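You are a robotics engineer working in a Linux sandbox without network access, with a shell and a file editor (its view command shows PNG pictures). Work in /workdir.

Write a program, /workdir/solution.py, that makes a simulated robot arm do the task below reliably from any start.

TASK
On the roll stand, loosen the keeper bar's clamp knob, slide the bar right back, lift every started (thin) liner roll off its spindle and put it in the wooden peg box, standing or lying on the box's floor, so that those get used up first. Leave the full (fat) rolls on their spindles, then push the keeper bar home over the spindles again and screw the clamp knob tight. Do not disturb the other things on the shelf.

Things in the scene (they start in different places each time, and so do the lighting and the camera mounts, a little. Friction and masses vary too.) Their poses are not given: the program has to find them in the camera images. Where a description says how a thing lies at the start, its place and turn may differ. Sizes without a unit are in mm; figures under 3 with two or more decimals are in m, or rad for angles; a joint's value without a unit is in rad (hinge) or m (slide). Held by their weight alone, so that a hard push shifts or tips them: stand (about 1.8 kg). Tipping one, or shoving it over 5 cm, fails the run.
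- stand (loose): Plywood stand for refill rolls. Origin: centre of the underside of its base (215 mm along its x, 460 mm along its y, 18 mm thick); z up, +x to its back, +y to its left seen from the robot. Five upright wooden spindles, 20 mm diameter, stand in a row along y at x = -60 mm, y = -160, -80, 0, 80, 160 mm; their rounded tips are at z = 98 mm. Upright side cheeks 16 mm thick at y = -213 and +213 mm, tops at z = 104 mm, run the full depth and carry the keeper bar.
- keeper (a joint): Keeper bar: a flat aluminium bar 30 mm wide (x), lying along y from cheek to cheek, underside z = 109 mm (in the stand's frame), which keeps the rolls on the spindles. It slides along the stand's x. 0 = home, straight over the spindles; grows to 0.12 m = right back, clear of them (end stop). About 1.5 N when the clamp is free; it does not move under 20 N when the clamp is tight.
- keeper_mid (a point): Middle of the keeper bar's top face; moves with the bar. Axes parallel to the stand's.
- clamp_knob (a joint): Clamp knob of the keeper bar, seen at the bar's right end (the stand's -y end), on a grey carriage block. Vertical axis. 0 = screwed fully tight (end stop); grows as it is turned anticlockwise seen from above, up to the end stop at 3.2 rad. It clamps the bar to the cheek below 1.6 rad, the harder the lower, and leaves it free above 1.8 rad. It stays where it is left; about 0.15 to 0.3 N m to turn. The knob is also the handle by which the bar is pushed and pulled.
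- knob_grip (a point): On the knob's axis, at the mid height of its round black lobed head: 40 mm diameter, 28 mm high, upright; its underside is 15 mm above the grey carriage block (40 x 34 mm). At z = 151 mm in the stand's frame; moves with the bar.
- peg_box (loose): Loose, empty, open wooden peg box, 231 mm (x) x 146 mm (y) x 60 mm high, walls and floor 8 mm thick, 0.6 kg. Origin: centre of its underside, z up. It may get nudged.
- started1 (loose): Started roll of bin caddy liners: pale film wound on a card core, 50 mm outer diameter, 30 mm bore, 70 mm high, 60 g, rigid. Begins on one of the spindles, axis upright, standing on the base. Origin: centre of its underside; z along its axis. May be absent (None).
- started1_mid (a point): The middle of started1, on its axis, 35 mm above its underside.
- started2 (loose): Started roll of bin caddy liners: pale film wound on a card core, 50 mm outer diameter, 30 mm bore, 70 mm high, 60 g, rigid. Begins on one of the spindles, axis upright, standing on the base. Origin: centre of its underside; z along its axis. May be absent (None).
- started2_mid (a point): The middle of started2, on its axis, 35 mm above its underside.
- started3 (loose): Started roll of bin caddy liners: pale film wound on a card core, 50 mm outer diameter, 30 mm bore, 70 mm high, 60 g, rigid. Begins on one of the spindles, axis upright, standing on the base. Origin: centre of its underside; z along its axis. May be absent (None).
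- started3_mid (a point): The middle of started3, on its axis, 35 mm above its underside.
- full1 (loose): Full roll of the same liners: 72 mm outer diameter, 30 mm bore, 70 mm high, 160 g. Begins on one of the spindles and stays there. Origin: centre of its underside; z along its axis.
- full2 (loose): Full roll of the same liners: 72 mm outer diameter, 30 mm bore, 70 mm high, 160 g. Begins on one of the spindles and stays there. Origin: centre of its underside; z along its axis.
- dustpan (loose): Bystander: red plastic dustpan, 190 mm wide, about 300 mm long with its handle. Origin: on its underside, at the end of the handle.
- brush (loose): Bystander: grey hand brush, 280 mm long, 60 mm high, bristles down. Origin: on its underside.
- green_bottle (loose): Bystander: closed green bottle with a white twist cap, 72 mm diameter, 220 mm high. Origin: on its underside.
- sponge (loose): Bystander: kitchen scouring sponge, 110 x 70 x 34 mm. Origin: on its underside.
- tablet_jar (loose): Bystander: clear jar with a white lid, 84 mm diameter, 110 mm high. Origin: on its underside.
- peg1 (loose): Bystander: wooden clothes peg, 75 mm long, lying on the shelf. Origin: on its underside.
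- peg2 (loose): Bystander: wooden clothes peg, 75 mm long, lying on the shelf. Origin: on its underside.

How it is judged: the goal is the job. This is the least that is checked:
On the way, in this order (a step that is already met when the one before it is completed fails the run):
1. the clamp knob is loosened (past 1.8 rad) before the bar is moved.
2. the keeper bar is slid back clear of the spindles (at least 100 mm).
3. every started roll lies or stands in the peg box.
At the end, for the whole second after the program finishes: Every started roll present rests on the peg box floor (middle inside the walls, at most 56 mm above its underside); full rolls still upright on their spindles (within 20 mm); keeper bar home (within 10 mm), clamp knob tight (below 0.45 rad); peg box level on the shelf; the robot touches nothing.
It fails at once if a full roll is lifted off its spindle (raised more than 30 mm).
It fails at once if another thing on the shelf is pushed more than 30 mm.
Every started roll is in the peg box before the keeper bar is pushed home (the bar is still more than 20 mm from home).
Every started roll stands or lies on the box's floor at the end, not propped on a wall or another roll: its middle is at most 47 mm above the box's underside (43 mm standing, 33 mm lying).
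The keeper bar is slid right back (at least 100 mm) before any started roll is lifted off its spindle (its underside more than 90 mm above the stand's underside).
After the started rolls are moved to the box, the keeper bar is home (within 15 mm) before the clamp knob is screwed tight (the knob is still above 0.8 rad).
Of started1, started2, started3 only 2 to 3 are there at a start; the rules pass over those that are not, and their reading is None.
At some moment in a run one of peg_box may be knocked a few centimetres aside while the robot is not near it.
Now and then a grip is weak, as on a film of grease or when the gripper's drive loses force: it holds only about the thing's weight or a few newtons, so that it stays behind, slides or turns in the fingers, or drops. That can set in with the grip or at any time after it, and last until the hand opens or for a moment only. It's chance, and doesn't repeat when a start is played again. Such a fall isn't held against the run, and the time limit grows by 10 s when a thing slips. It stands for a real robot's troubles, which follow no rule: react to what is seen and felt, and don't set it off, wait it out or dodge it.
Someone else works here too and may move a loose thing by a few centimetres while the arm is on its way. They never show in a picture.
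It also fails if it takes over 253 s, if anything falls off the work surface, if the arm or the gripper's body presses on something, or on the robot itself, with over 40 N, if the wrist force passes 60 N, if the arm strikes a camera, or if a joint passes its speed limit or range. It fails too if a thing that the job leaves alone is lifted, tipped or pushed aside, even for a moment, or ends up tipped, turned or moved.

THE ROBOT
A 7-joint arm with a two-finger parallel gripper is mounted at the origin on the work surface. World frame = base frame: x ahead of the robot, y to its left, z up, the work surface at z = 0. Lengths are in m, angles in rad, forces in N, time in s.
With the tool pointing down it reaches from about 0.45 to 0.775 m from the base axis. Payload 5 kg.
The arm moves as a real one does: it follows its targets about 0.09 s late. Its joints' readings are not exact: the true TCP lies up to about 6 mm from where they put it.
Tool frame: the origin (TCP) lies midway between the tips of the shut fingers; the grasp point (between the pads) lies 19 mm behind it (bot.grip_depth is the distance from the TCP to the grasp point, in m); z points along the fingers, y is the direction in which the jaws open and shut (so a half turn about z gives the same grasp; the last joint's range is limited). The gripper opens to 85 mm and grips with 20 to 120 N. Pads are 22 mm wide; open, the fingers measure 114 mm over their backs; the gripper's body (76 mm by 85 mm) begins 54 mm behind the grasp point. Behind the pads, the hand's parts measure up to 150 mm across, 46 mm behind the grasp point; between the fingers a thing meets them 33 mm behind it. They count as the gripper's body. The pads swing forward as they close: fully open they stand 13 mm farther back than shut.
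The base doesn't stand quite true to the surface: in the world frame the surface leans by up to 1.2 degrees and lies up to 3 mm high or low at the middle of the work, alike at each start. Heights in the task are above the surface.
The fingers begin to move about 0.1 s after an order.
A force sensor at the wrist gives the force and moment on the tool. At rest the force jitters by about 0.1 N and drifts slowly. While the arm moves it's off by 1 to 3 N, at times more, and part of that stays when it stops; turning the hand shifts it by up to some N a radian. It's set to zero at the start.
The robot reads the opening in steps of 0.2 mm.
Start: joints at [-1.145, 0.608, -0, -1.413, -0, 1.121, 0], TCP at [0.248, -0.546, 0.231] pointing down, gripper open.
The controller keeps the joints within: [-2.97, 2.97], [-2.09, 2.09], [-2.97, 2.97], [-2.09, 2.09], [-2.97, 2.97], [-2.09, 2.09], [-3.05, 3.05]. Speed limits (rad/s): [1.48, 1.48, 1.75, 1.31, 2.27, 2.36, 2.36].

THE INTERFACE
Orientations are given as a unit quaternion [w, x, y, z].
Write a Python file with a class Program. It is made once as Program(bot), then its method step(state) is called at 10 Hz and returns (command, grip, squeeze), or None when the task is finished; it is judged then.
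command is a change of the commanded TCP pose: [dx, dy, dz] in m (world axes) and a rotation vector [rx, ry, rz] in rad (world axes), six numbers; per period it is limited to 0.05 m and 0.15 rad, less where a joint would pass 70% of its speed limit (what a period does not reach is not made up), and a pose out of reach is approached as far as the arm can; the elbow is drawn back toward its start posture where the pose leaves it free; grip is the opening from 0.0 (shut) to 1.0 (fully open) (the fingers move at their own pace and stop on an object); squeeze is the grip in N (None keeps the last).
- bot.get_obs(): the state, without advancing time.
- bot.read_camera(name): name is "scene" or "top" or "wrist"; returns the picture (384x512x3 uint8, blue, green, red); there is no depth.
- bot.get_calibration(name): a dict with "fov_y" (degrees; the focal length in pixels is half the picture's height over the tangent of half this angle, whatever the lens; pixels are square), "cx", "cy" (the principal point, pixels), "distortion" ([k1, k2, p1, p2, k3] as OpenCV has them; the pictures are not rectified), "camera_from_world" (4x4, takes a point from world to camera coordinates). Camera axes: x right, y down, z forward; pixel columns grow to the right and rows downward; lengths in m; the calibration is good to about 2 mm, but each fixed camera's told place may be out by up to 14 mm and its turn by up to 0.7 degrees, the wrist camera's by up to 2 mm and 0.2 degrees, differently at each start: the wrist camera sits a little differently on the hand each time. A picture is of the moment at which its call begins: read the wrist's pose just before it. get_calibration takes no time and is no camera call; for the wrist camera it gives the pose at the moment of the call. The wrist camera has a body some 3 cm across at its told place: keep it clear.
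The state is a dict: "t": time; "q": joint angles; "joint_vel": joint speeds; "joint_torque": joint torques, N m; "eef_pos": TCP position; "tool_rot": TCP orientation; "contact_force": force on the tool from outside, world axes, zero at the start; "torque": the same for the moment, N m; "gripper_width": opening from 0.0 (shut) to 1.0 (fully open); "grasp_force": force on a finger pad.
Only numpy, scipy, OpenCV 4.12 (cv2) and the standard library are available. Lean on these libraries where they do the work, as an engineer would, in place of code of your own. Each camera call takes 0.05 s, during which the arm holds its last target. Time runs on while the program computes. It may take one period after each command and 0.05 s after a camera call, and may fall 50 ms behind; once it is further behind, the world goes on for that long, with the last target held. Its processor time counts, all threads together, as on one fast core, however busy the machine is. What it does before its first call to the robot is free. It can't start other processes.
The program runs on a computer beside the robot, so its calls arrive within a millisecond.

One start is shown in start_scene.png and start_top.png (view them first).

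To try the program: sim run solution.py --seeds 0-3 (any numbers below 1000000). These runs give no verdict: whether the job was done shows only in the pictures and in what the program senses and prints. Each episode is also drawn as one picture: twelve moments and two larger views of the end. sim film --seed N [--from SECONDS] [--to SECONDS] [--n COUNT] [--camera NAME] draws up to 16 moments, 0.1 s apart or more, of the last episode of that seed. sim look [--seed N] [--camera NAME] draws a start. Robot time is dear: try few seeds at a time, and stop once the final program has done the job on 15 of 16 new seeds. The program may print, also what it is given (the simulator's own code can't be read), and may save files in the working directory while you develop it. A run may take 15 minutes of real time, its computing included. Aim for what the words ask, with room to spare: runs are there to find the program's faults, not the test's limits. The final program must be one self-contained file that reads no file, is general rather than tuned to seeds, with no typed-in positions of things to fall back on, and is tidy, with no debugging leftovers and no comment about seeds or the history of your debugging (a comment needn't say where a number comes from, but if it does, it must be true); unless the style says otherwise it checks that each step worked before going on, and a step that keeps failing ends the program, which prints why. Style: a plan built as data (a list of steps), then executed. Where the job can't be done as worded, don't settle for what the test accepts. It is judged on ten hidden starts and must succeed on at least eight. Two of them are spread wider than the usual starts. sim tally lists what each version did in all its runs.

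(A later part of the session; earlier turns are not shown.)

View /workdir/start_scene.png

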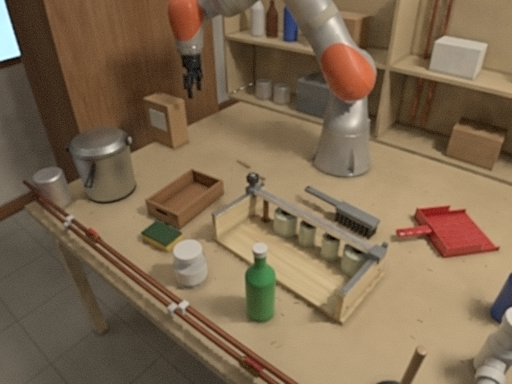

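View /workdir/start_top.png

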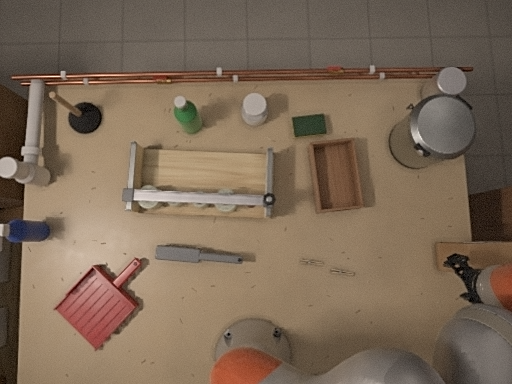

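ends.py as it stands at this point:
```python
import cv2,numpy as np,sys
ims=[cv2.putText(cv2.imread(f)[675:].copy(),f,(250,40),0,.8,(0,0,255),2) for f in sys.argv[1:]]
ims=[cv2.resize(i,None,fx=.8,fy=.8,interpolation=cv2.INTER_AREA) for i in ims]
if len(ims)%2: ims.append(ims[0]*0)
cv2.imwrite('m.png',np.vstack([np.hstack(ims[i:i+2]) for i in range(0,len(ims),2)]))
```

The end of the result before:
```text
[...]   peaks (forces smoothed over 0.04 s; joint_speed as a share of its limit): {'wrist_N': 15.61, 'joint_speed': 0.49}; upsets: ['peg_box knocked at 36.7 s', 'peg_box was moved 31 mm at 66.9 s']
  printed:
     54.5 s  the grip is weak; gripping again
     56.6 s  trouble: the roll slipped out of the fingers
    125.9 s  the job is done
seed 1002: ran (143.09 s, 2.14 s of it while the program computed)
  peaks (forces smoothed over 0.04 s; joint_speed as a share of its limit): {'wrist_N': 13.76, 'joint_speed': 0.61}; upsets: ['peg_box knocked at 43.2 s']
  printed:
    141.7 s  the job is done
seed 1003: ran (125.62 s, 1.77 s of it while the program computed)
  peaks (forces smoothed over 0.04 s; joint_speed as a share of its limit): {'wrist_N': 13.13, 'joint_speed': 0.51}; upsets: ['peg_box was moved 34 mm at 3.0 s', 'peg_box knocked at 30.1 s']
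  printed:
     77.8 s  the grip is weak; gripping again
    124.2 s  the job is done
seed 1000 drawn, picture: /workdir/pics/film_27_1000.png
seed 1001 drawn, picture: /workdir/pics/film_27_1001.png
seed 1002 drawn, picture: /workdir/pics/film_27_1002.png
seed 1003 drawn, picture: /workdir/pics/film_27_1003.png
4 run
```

```bash
cd /workdir; sed -n '/seed 1001: /,/seed 1002/p' f1.txt; sim film --seed 1001 --from 54.2 --to 57.2 --n 16 --camera wrist
```

```text
seed 1001: ran (127.43 s, 1.88 s of it while the program computed)
  peaks (forces smoothed over 0.04 s; joint_speed as a share of its limit): {'wrist_N': 15.61, 'joint_speed': 0.49}; upsets: ['peg_box knocked at 36.7 s', 'peg_box was moved 31 mm at 66.9 s']
  printed:
     11.7 s  done: find the stand and the box
     20.8 s  done: calibrate the wrist camera on the knob
     31.4 s  done: loosen the knob
     44.5 s  done: slide the bar back
     50.7 s  done: tell the started rolls from the full ones
     54.5 s  the grip is weak; gripping again
     56.6 s  trouble: the roll slipped out of the fingers
     75.2 s  done: box any started roll of spindle 1
     75.2 s  done: box any started roll of spindle 2
     75.2 s  done: box any started roll of spindle 3
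     95.5 s  done: box any started roll of spindle 4
     95.5 s  done: box any started roll of spindle 5
    109.6 s  done: push the bar home
    124.7 s  done: tighten the knob
    125.9 s  done: see that the bar stayed home
    125.9 s  the job is done
seed 1002: ran (143.09 s, 2.14 s of it while the program computed)
picture: /workdir/pics/part_1_1001.png
```

View /workdir/pics/part_1_1001.png

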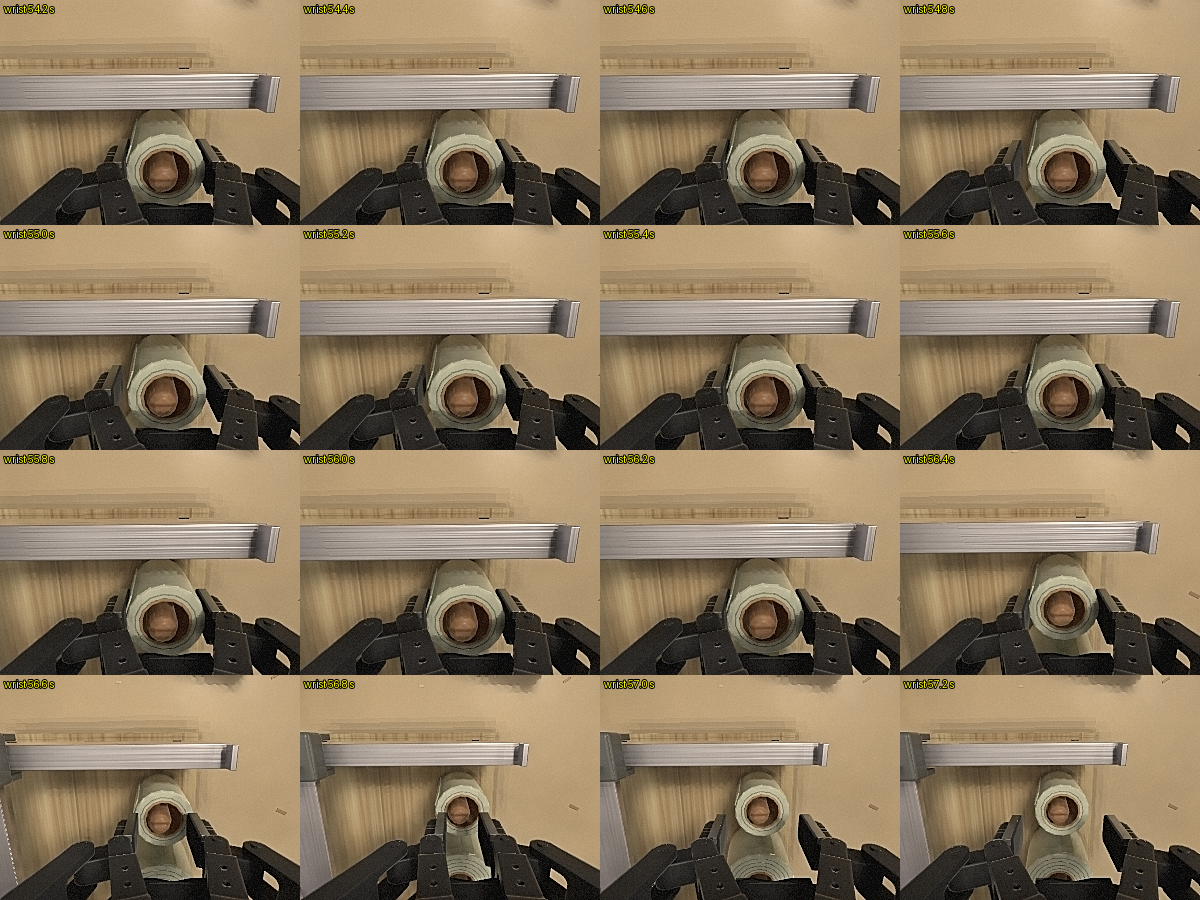

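```bash
cd /workdir; sim run solution.py --seeds 1004-1009 > f2.txt; grep -v -E "  done: |printed|drawn" f2.txt
```

```text
seed 1004: ran (124.37 s, 1.87 s of it while the program computed)
  peaks (forces smoothed over 0.04 s; joint_speed as a share of its limit): {'wrist_N': 19.03, 'joint_speed': 0.48}; upsets: ['peg_box knocked at 37.8 s', 'peg_box was moved 32 mm at 62.3 s']
    122.9 s  the job is done
seed 1005: ran (141.17 s, 2.42 s of it while the program computed)
  peaks (forces smoothed over 0.04 s; joint_speed as a share of its limit): {'wrist_N': 22.09, 'joint_speed': 0.48}
    139.7 s  the job is done
seed 1006: ran (119.37 s, 1.62 s of it while the program computed)
  peaks (forces smoothed over 0.04 s; joint_speed as a share of its limit): {'wrist_N': 15.36, 'joint_speed': 0.48}; upsets: ['peg_box was moved 27 mm at 22.5 s', 'peg_box knocked at 22.5 s']
    118.0 s  the job is done
seed 1007: ran (145.32 s, 2.17 s of it while the program computed)
  peaks (forces smoothed over 0.04 s; joint_speed as a share of its limit): {'wrist_N': 20.6, 'joint_speed': 0.48}; upsets: ['peg_box was moved 19 mm at 3.3 s', 'peg_box knocked at 22.6 s']
     77.9 s  the grip is weak; gripping again
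    143.9 s  the job is done
seed 1008: ran (120.27 s, 1.62 s of it while the program computed)
  peaks (forces smoothed over 0.04 s; joint_speed as a share of its limit): {'wrist_N': 13.89, 'joint_speed': 0.5}; upsets: ['peg_box knocked at 20.9 s', 'peg_box was moved 19 mm at 23.6 s']
    118.9 s  the job is done
seed 1009: ran (117.39 s, 1.54 s of it while the program computed)
  peaks (forces smoothed over 0.04 s; joint_speed as a share of its limit): {'wrist_N': 16.18, 'joint_speed': 0.5}; upsets: ['peg_box was moved 32 mm at 21.7 s', 'peg_box knocked at 49.8 s']
    115.9 s  the job is done
6 run
```

```bash
cd /workdir; sim run solution.py --seeds 1010-1015 > f3.txt; grep -v -E "  done: |printed|drawn" f3.txt; python3 ends.py $(ls pics/film_*_100[0-7].png | sort -t_ -k3); cp m.png m1.png; python3 ends.py $(ls pics/film_*_100[89].png pics/film_*_101[0-5].png | sort -t_ -k3)
```

View /workdir/m1.png

View /workdir/m.png

```text
seed 1010: ran (120.96 s, 1.41 s of it while the program computed)
  peaks (forces smoothed over 0.04 s; joint_speed as a share of its limit): {'wrist_N': 19.76, 'joint_speed': 0.51}; upsets: ['peg_box knocked at 33.2 s']
    119.5 s  the job is done
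seed 1011: ran (125.83 s, 1.83 s of it while the program computed)
  peaks (forces smoothed over 0.04 s; joint_speed as a share of its limit): {'wrist_N': 12.57, 'joint_speed': 0.52}; upsets: ['peg_box knocked at 45.0 s', 'peg_box was moved 32 mm at 61.7 s']
    124.3 s  the job is done
seed 1012: ran (140.65 s, 2.3 s of it while the program computed)
  peaks (forces smoothed over 0.04 s; joint_speed as a share of its limit): {'wrist_N': 27.11, 'joint_speed': 0.49}; upsets: ['peg_box knocked at 31.3 s']
    139.2 s  the job is done
seed 1013: ran (122.88 s, 1.88 s of it while the program computed)
  peaks (forces smoothed over 0.04 s; joint_speed as a share of its limit): {'wrist_N': 12.96, 'joint_speed': 0.48}; upsets: ['peg_box knocked at 22.4 s', 'peg_box was moved 30 mm at 60.6 s']
    121.4 s  the job is done
seed 1014: ran (146.82 s, 2.17 s of it while the program computed)
  peaks (forces smoothed over 0.04 s; joint_speed as a share of its limit): {'wrist_N': 17.22, 'joint_speed': 0.49}; upsets: ['peg_box knocked at 9.1 s']
    145.3 s  the job is done
seed 1015: ran (141.7 s, 1.85 s of it while the program computed)
  peaks (forces smoothed over 0.04 s; joint_speed as a share of its limit): {'wrist_N': 20.6, 'joint_speed': 0.48}; upsets: ['peg_box was moved 29 mm at 23.5 s', 'peg_box knocked at 32.8 s']
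    140.2 s  the job is done
6 run
```

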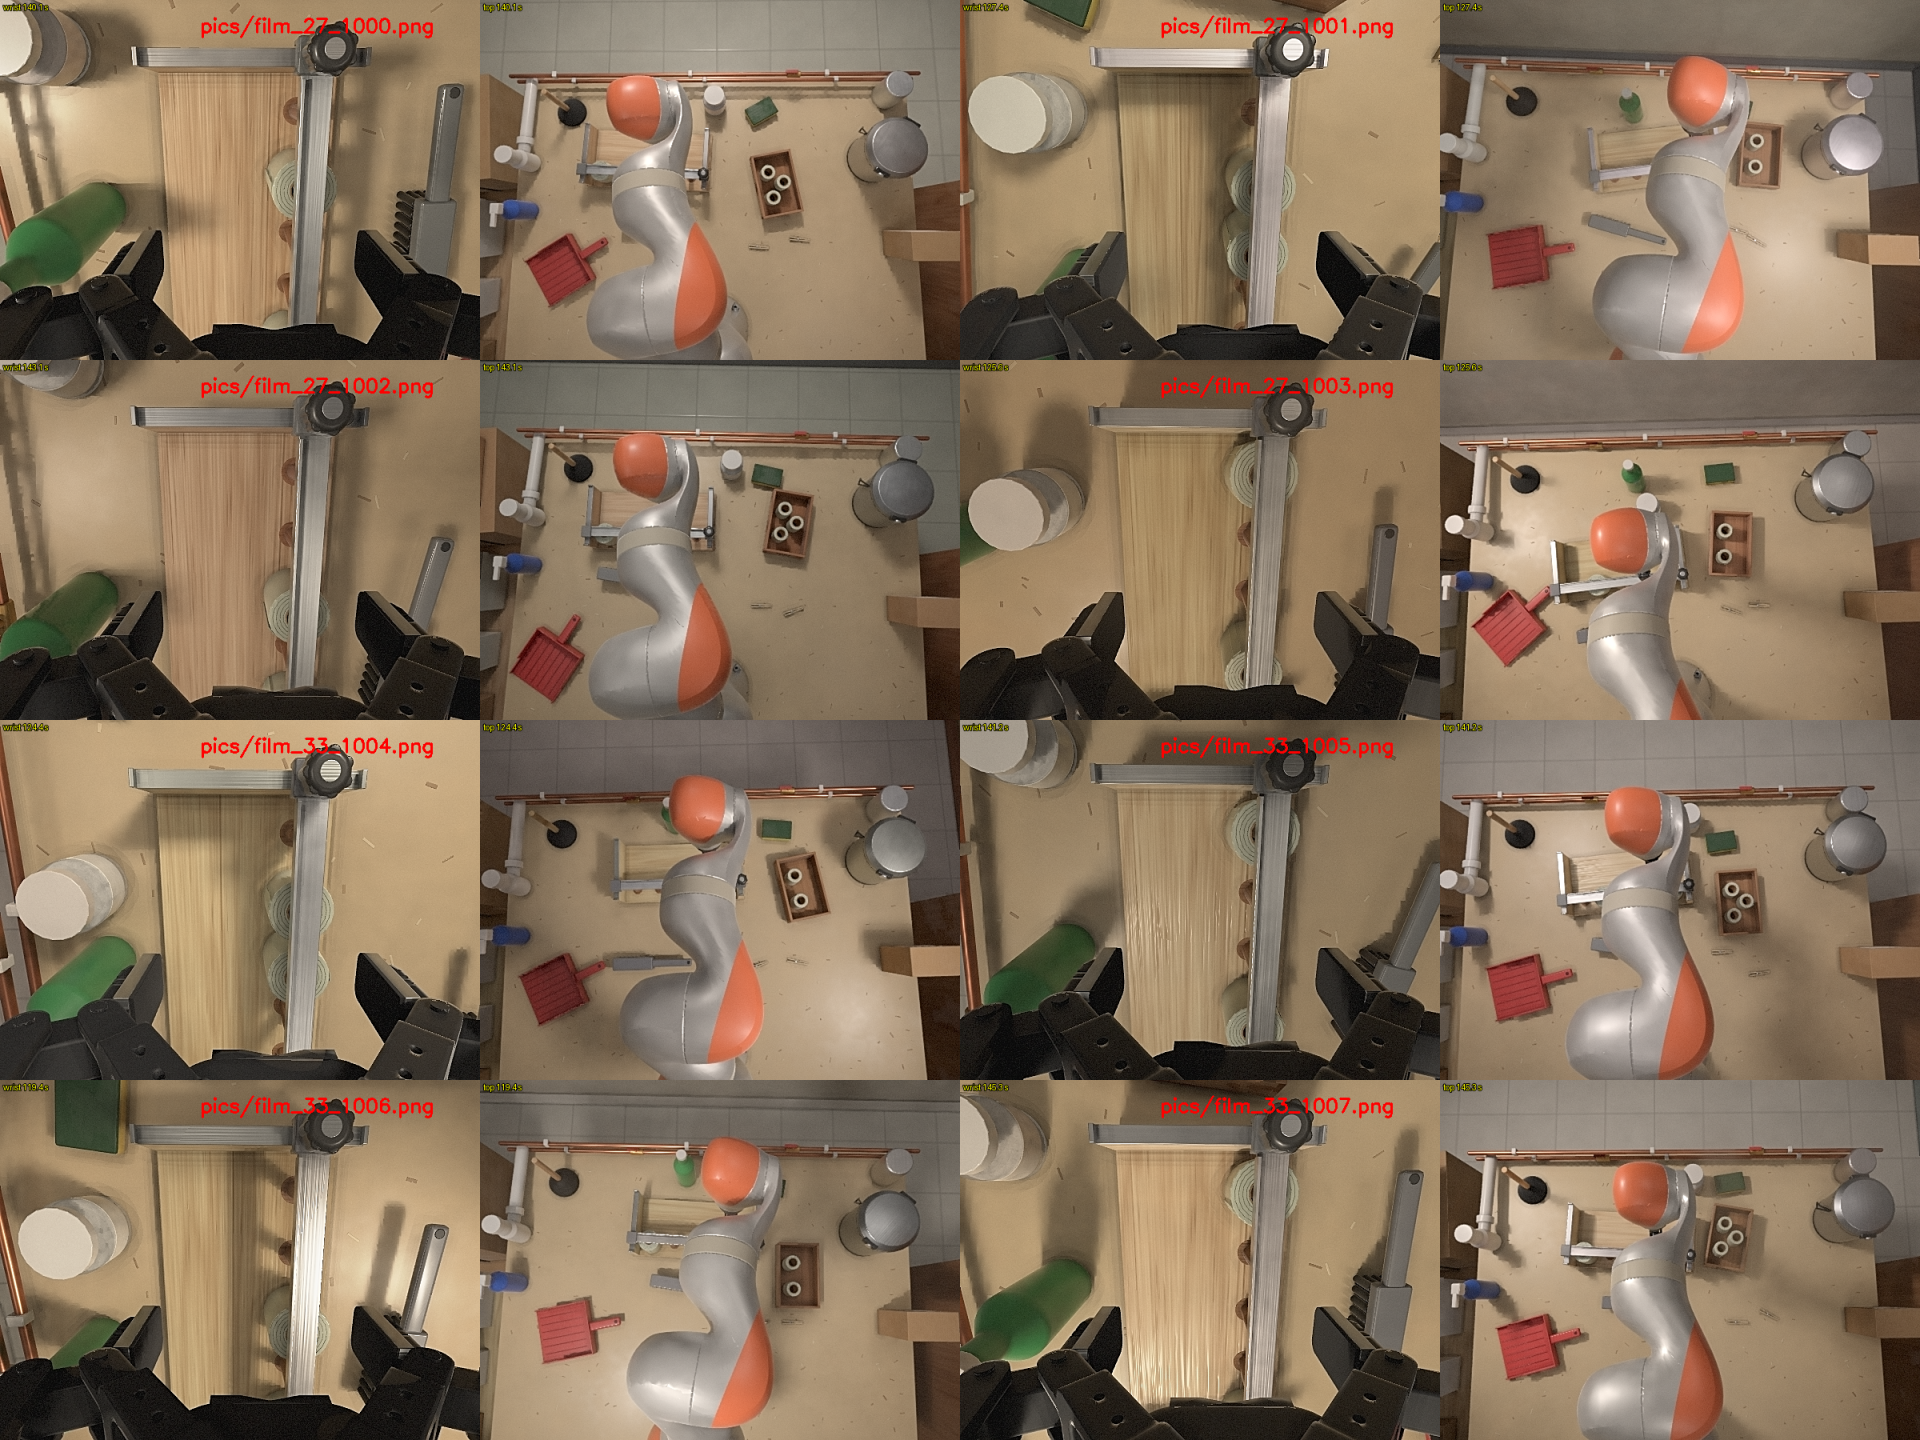

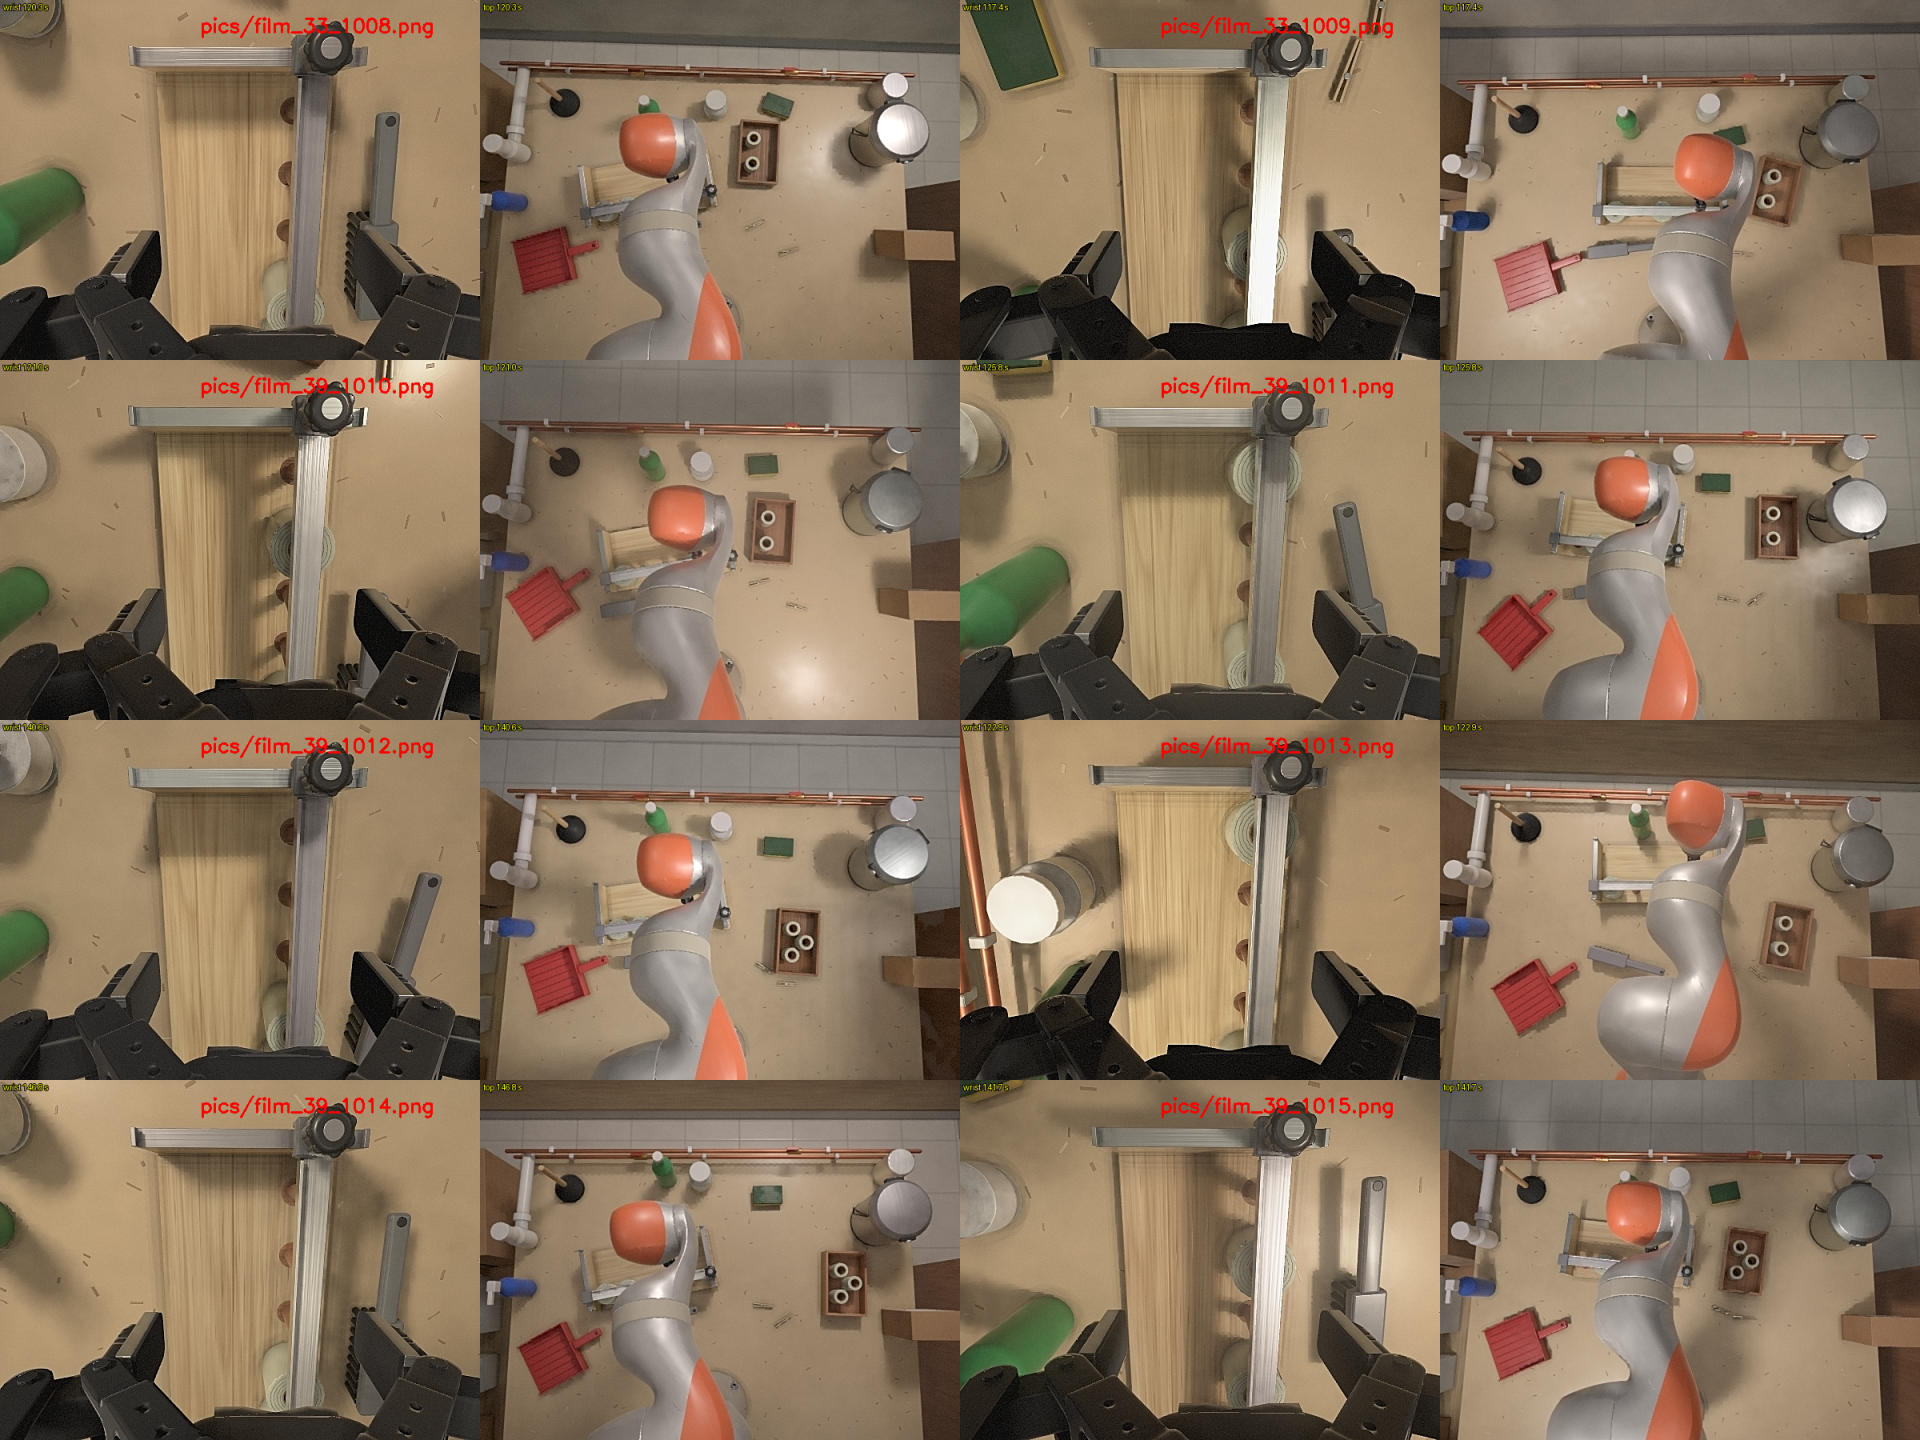

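```bash
cd /workdir; for s in 1001 1003 1004 1006 1008 1009 1010 1011 1013; do sim film --seed $s --from 0 --to 300 --n 2 --camera scene | awk '{print $2}'; done > l.txt; python3 -c "
import cv2,numpy as np
ims=[cv2.imread(l.strip()) for l in open('l.txt')];print(ims[0].shape)
ims=[cv2.resize(i[100:],None,fx=.85,fy=.85) for i in ims]+[cv2.resize(ims[0][100:]*0,None,fx=.85,fy=.85)]
cv2.imwrite('m.png',np.vstack([np.hstack(ims[i:i+2]) for i in range(0,10,2)]))"; sim tally solution.py; cat f?.txt | grep -c knocked;  cat f?.txt | grep -c "was moved"
```

View /workdir/m.png

```text
(450, 1200, 3)
version 1, probe.py: 1 runs, on seeds 1; peak wrist force 2 N, highest fall 0 mm, largest shift of a thing to be left alone 0 mm
version 2, dev.py: 1 runs, on seeds 2; peak wrist force 18 N, highest fall 0 mm, largest shift of a thing to be left alone 5 mm
version 3, dev.py: 1 runs, on seeds 2; peak wrist force 46 N, highest fall 0 mm, largest shift of a thing to be left alone 3 mm
version 4, dev.py: 2 runs, on seeds 3-4; peak wrist force 23 N, highest fall 0 mm, largest shift of a thing to be left alone 15 mm
version 5, devd.py: 1 runs, on seeds 4; peak wrist force 26 N, highest fall 155 mm, largest shift of a thing to be left alone 2 mm
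version 6, dev.py: 4 runs, on seeds 5-8; peak wrist force 43 N, highest fall 0 mm, largest shift of a thing to be left alone 3 mm
version 7, dev.py: 2 runs, on seeds 5,7; peak wrist force 13 N, highest fall 0 mm, largest shift of a thing to be left alone 3 mm
version 8, dev.py: 6 runs, on seeds 9-14; peak wrist force 24 N, highest fall 0 mm, largest shift of a thing to be left alone 2 mm
version 9, devd.py: 1 runs, on seeds 10; peak wrist force 13 N, highest fall 137 mm, largest shift of a thing to be left alone 12 mm
version 10, deve.py: 2 runs, on seeds 2-3; peak wrist force 24 N, highest fall 140 mm, largest shift of a thing to be left alone 39 mm
version 11, devd.py: 2 runs, on seeds 10,13; peak wrist force 16 N, highest fall 169 mm, largest shift of a thing to be left alone 14 mm
version 12, solution.py as it stands: 16 runs, on seeds 1000-1015; peak wrist force 27 N, highest fall 0 mm, largest shift of a thing to be left alone 50 mm
15
11
```

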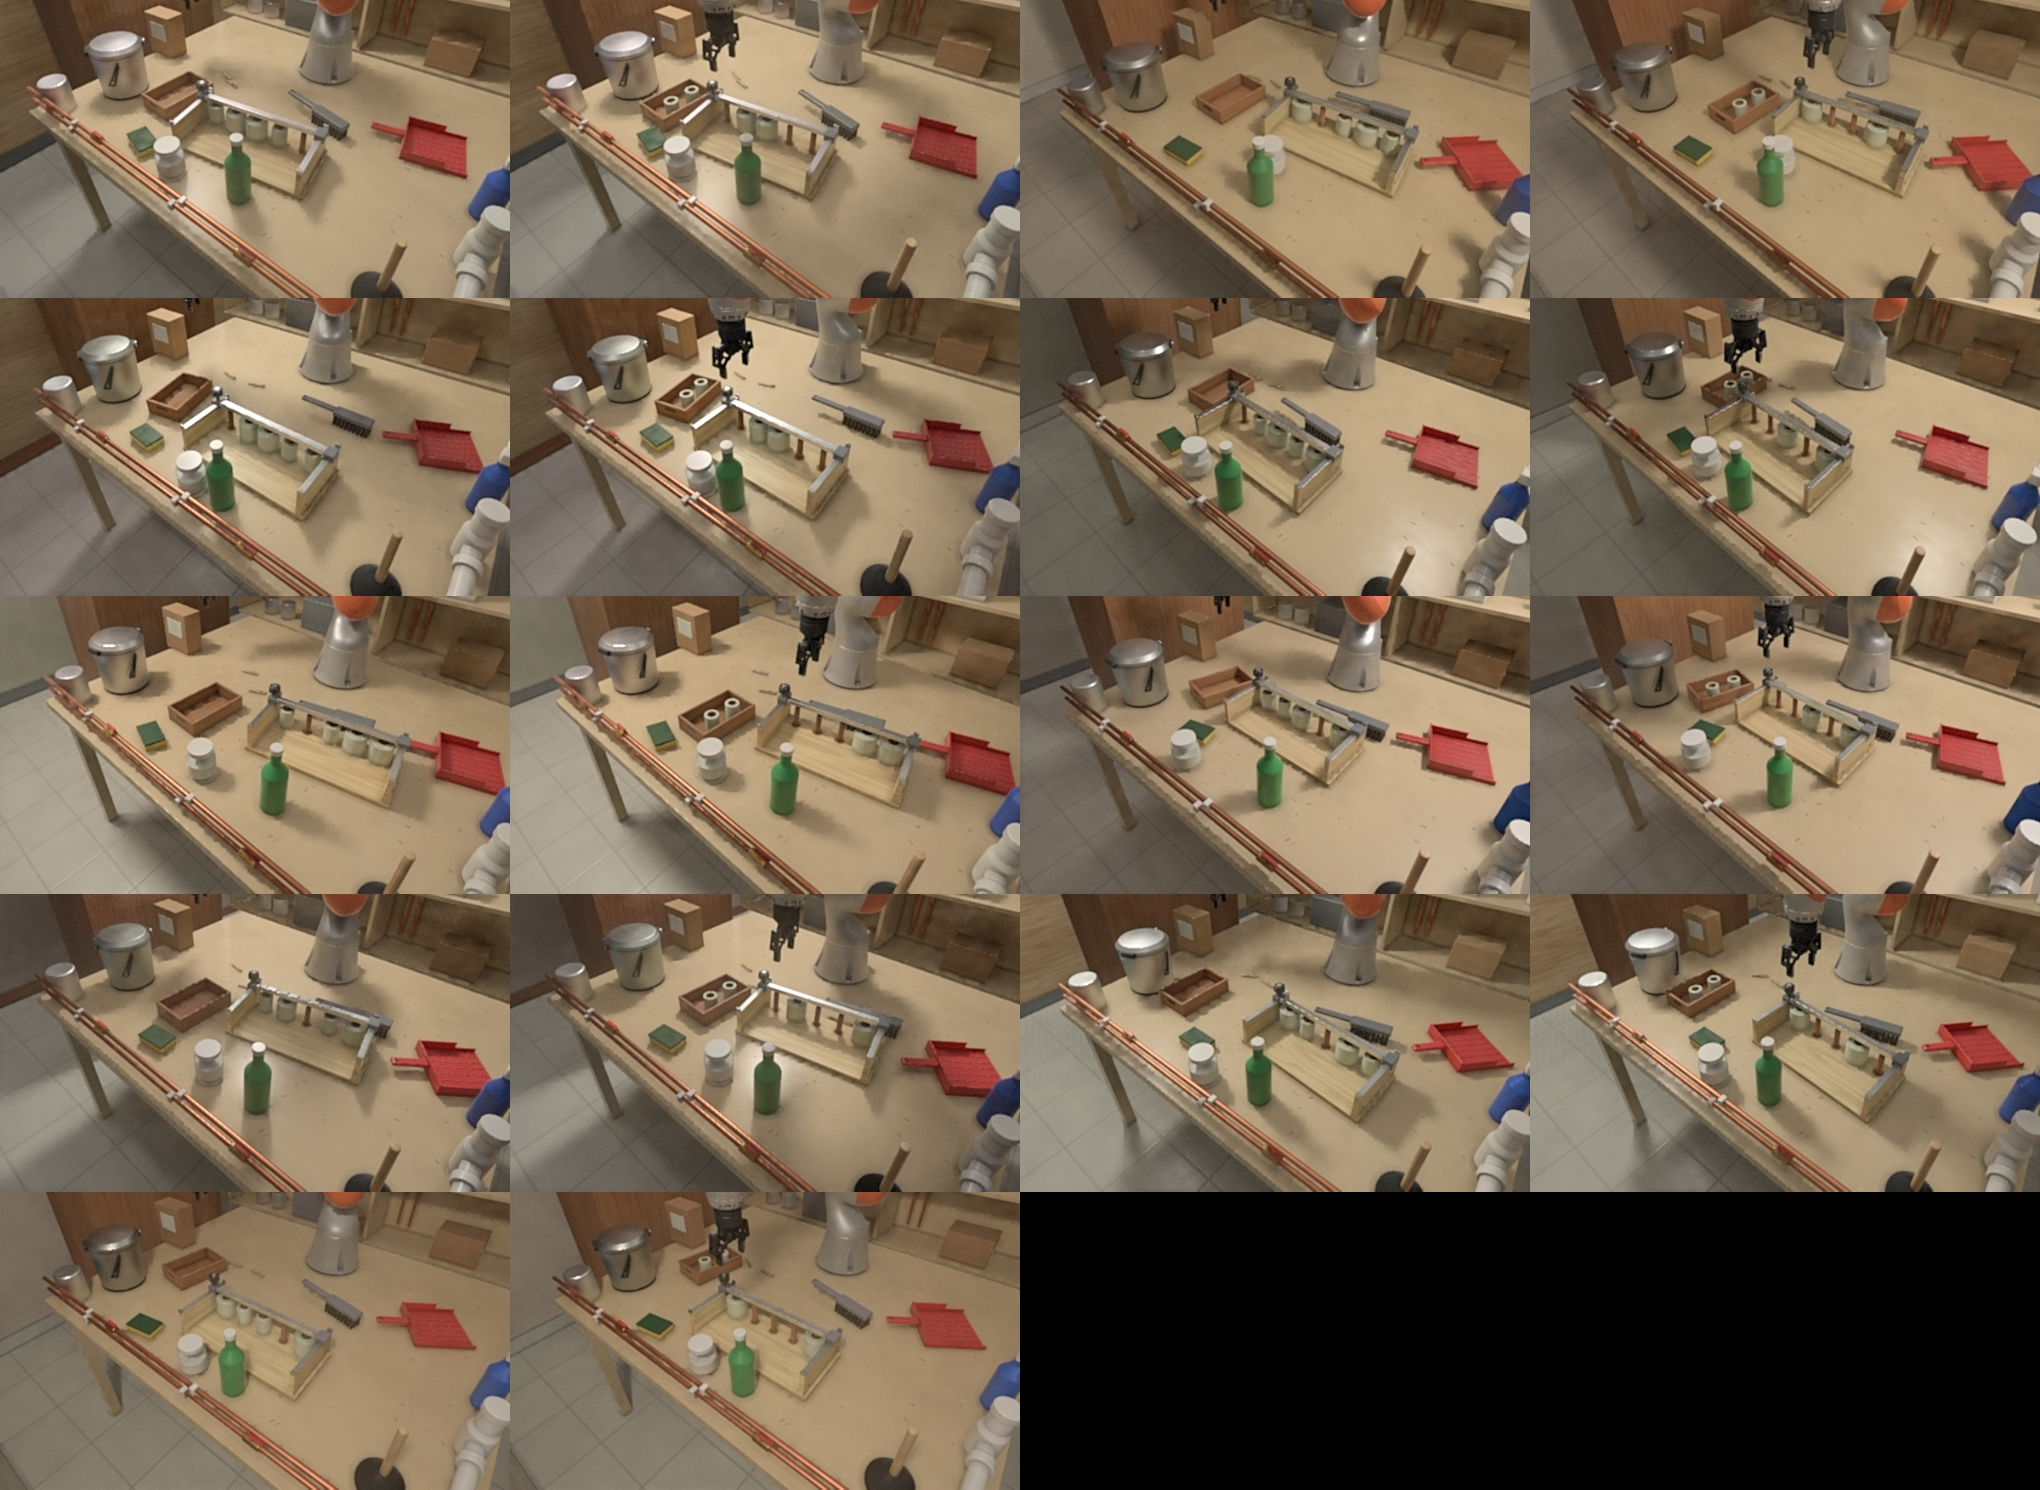

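```bash
cd /workdir; for s in $(seq 1000 1015); do sim film --seed $s --from 0 --to 300 --n 2 --camera top | awk '{print $2}'; done > l.txt; python3 -c "
import cv2,numpy as np
out=[]
for k,l in enumerate(open('l.txt')):
    i=cv2.imread(l.strip()); a,b=i[:,:600],i[:,600:]
    g=lambda x:cv2.cvtColor(x,cv2.COLOR_BGR2GRAY)
    o=np.dstack([g(b),g(b),g(a)])[70:400,40:540].copy()
    out.append(cv2.putText(o,str(1000+k),(5,20),0,.7,(0,255,255),2))
cv2.imwrite('m.png',np.vstack([np.hstack(out[i:i+4]) for i in range(0,16,4)]))"; sim tally | tail -3
```

View /workdir/m.png

```text
version 10, deve.py: 2 runs, on seeds 2-3; peak wrist force 24 N, highest fall 140 mm, largest shift of a thing to be left alone 39 mm
version 11, devd.py: 2 runs, on seeds 10,13; peak wrist force 16 N, highest fall 169 mm, largest shift of a thing to be left alone 14 mm
version 12, solution.py as it stands: 16 runs, on seeds 1000-1015; peak wrist force 27 N, highest fall 0 mm, largest shift of a thing to be left alone 50 mm
```

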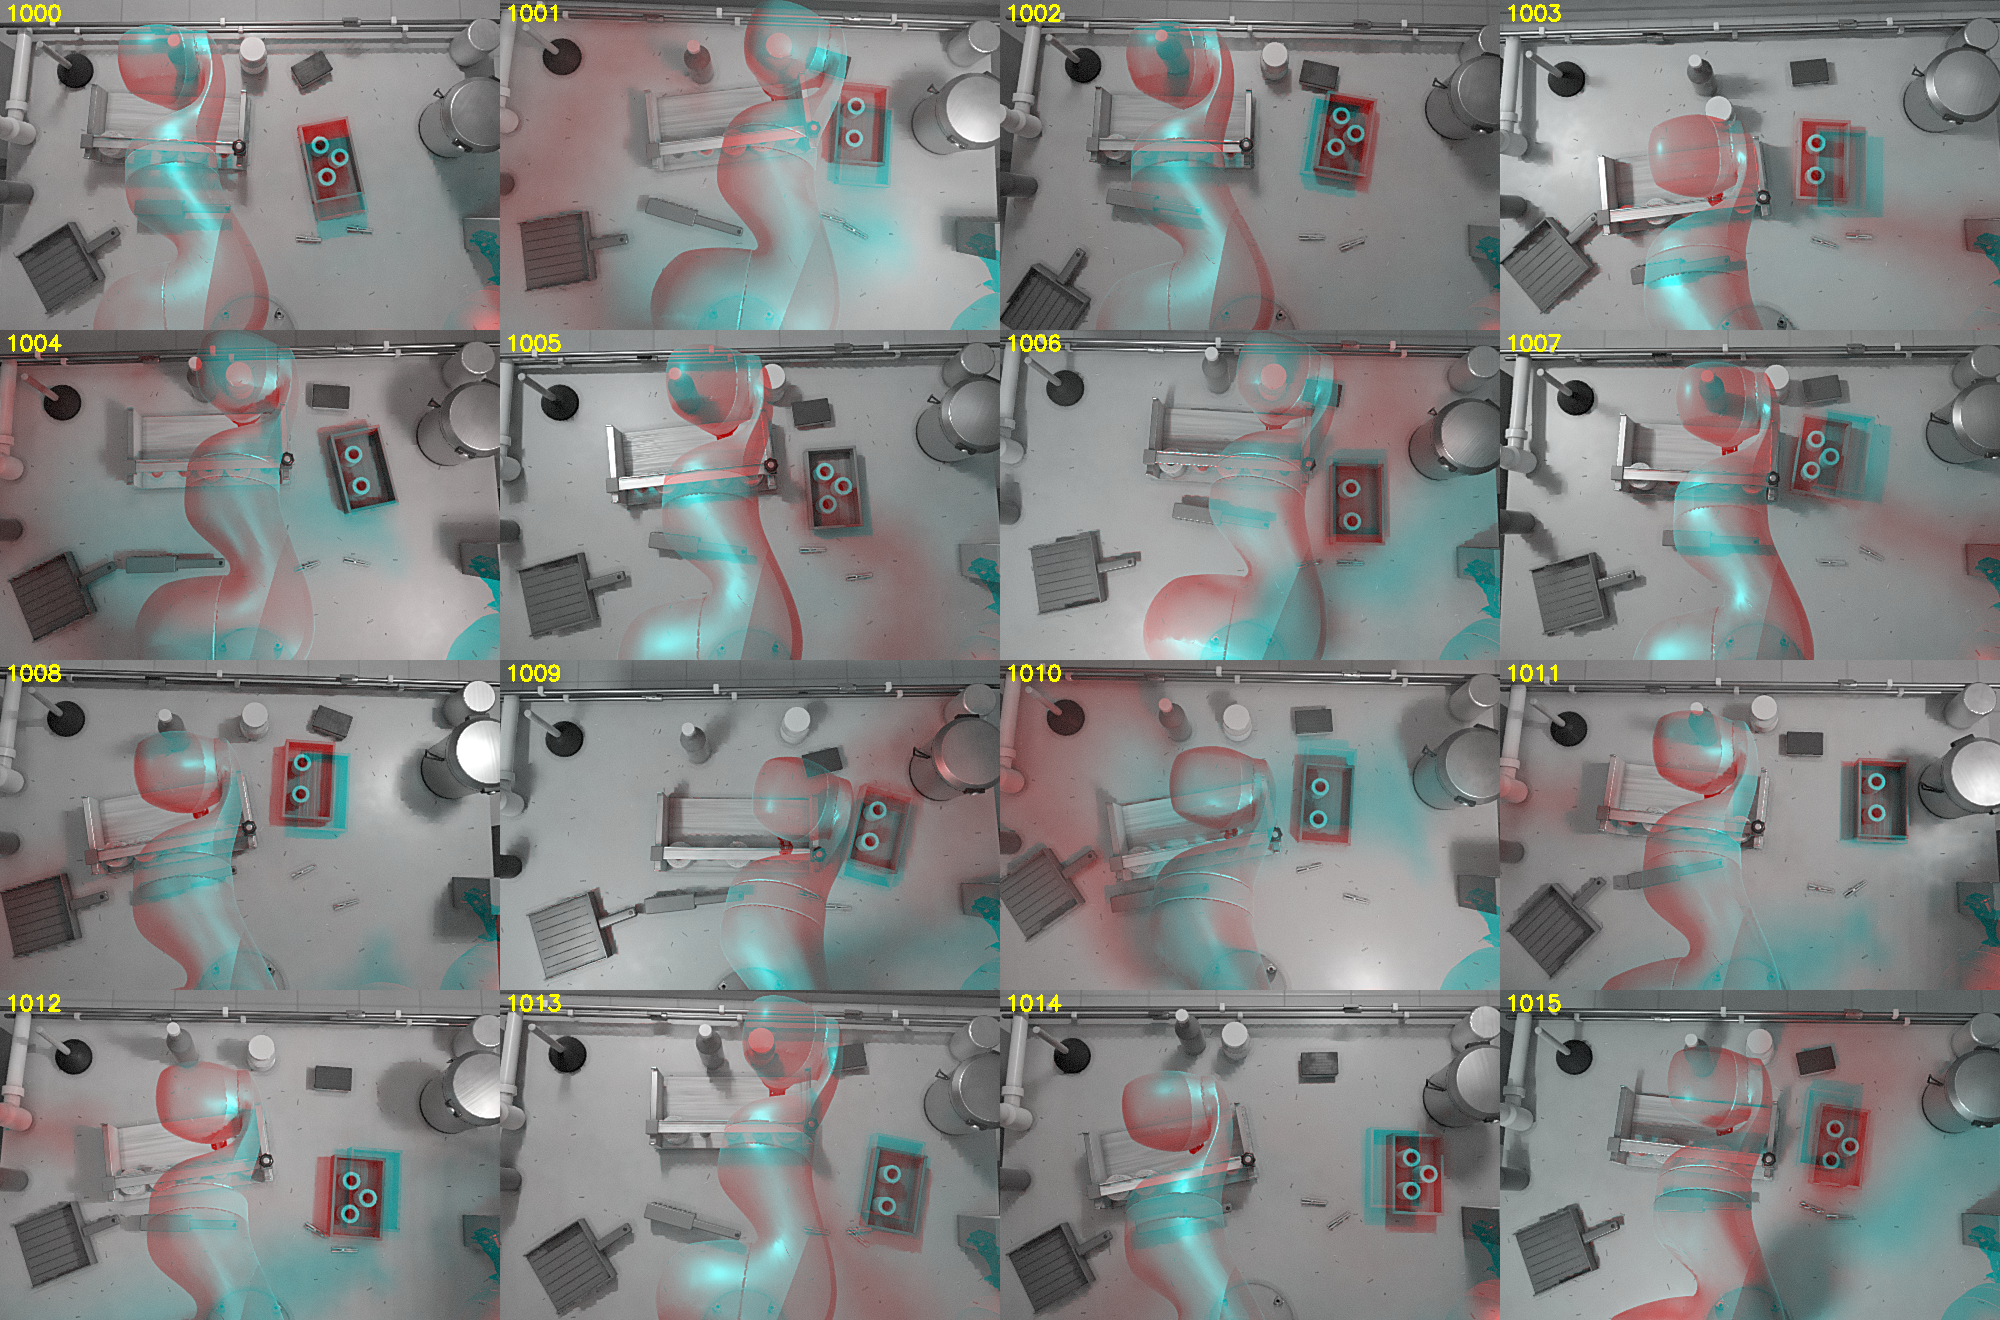

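```bash
cd /workdir && sim film --seed 1013 --from 21.8 --to 23.4 --n 8 --camera top; sim tally | tail -25
```

```text
picture: /workdir/pics/part_27_1013.png
version 1, probe.py: 1 runs, on seeds 1; peak wrist force 2 N, highest fall 0 mm, largest shift of a thing to be left alone 0 mm
version 2, dev.py: 1 runs, on seeds 2; peak wrist force 18 N, highest fall 0 mm, largest shift of a thing to be left alone 5 mm
version 3, dev.py: 1 runs, on seeds 2; peak wrist force 46 N, highest fall 0 mm, largest shift of a thing to be left alone 3 mm
version 4, dev.py: 2 runs, on seeds 3-4; peak wrist force 23 N, highest fall 0 mm, largest shift of a thing to be left alone 15 mm
version 5, devd.py: 1 runs, on seeds 4; peak wrist force 26 N, highest fall 155 mm, largest shift of a thing to be left alone 2 mm
version 6, dev.py: 4 runs, on seeds 5-8; peak wrist force 43 N, highest fall 0 mm, largest shift of a thing to be left alone 3 mm
version 7, dev.py: 2 runs, on seeds 5,7; peak wrist force 13 N, highest fall 0 mm, largest shift of a thing to be left alone 3 mm
version 8, dev.py: 6 runs, on seeds 9-14; peak wrist force 24 N, highest fall 0 mm, largest shift of a thing to be left alone 2 mm
version 9, devd.py: 1 runs, on seeds 10; peak wrist force 13 N, highest fall 137 mm, largest shift of a thing to be left alone 12 mm
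version 10, deve.py: 2 runs, on seeds 2-3; peak wrist force 24 N, highest fall 140 mm, largest shift of a thing to be left alone 39 mm
version 11, devd.py: 2 runs, on seeds 10,13; peak wrist force 16 N, highest fall 169 mm, largest shift of a thing to be left alone 14 mm
version 12, solution.py as it stands: 16 runs, on seeds 1000-1015; peak wrist force 27 N, highest fall 0 mm, largest shift of a thing to be left alone 50 mm
```

View /workdir/pics/part_27_1013.png

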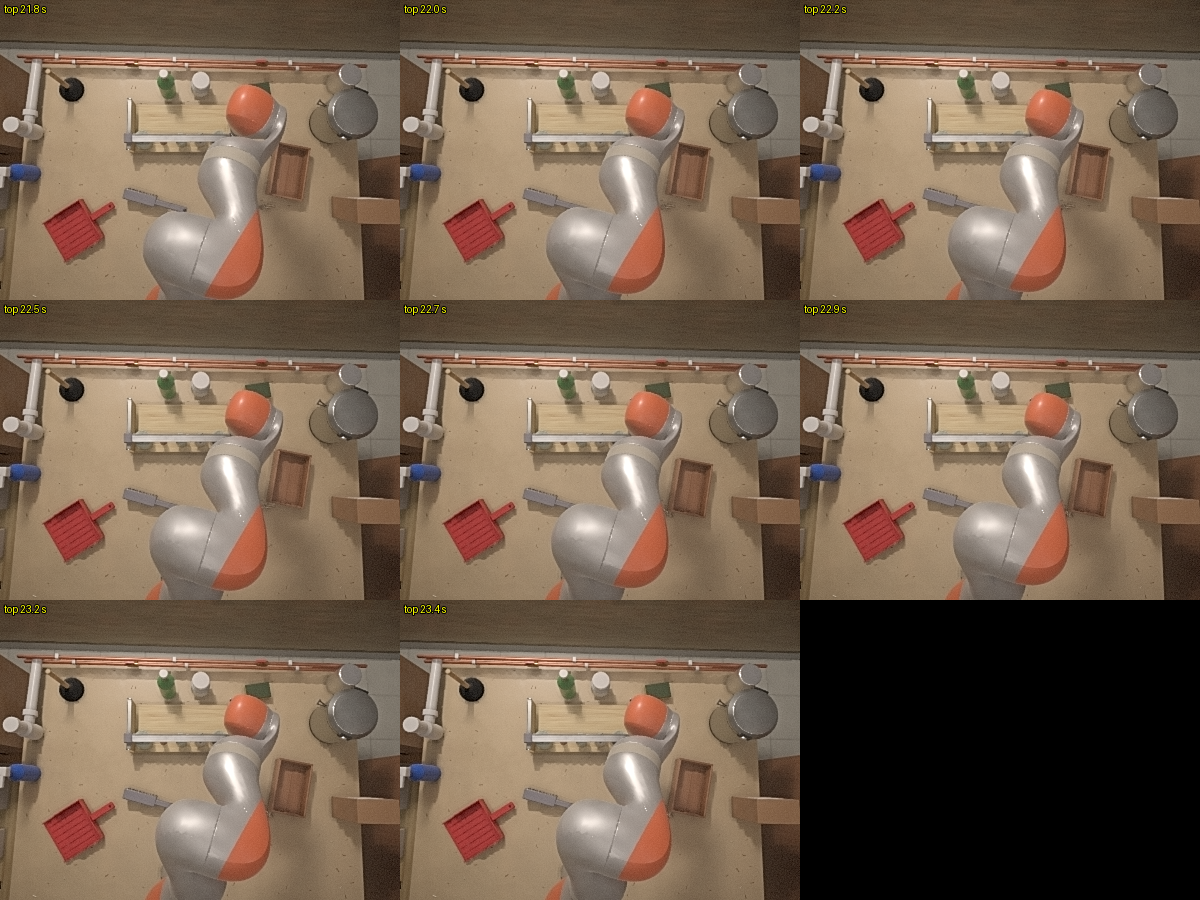

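```bash
cd /workdir && python3 -c "
import cv2,numpy as np
im=cv2.imread('pics/part_27_1013.png')
t=[im[r*300+130:r*300+250,c*400+230:c*400+340] for r,c in [(0,0),(0,2),(1,0),(1,1),(2,1)]]
cv2.imwrite('z.png',cv2.resize(np.hstack(t),None,fx=3,fy=3,interpolation=cv2.INTER_CUBIC))
"; sim film --seed 1013 --from 0 --to 130 --n 4 --camera top; python3 -m py_compile solution.py && wc -l solution.py; grep -niE "dbg|seed|open\(|imwrite" solution.py
```

View /workdir/z.png

```text
picture: /workdir/pics/part_28_1013.png
1106 solution.py
```

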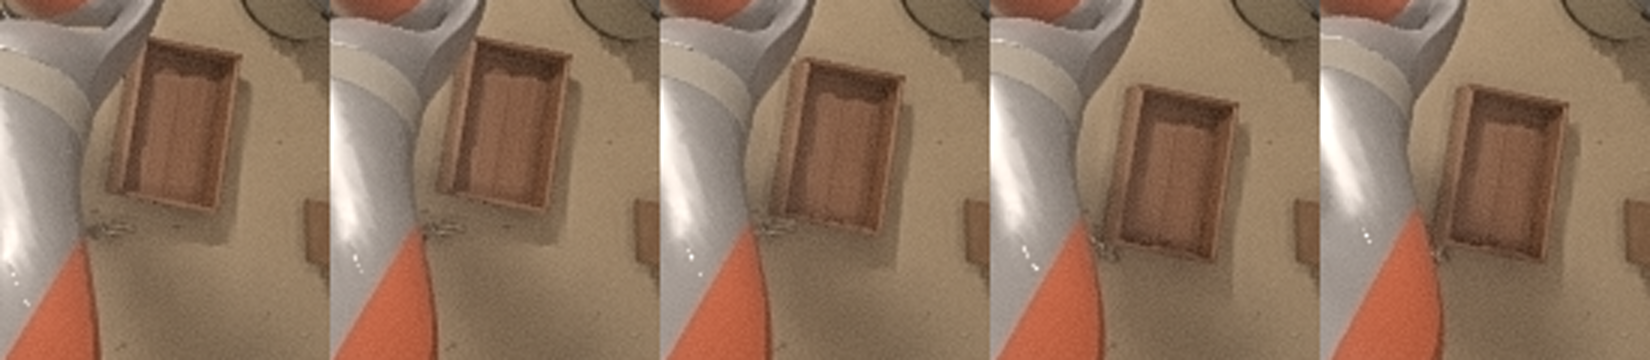

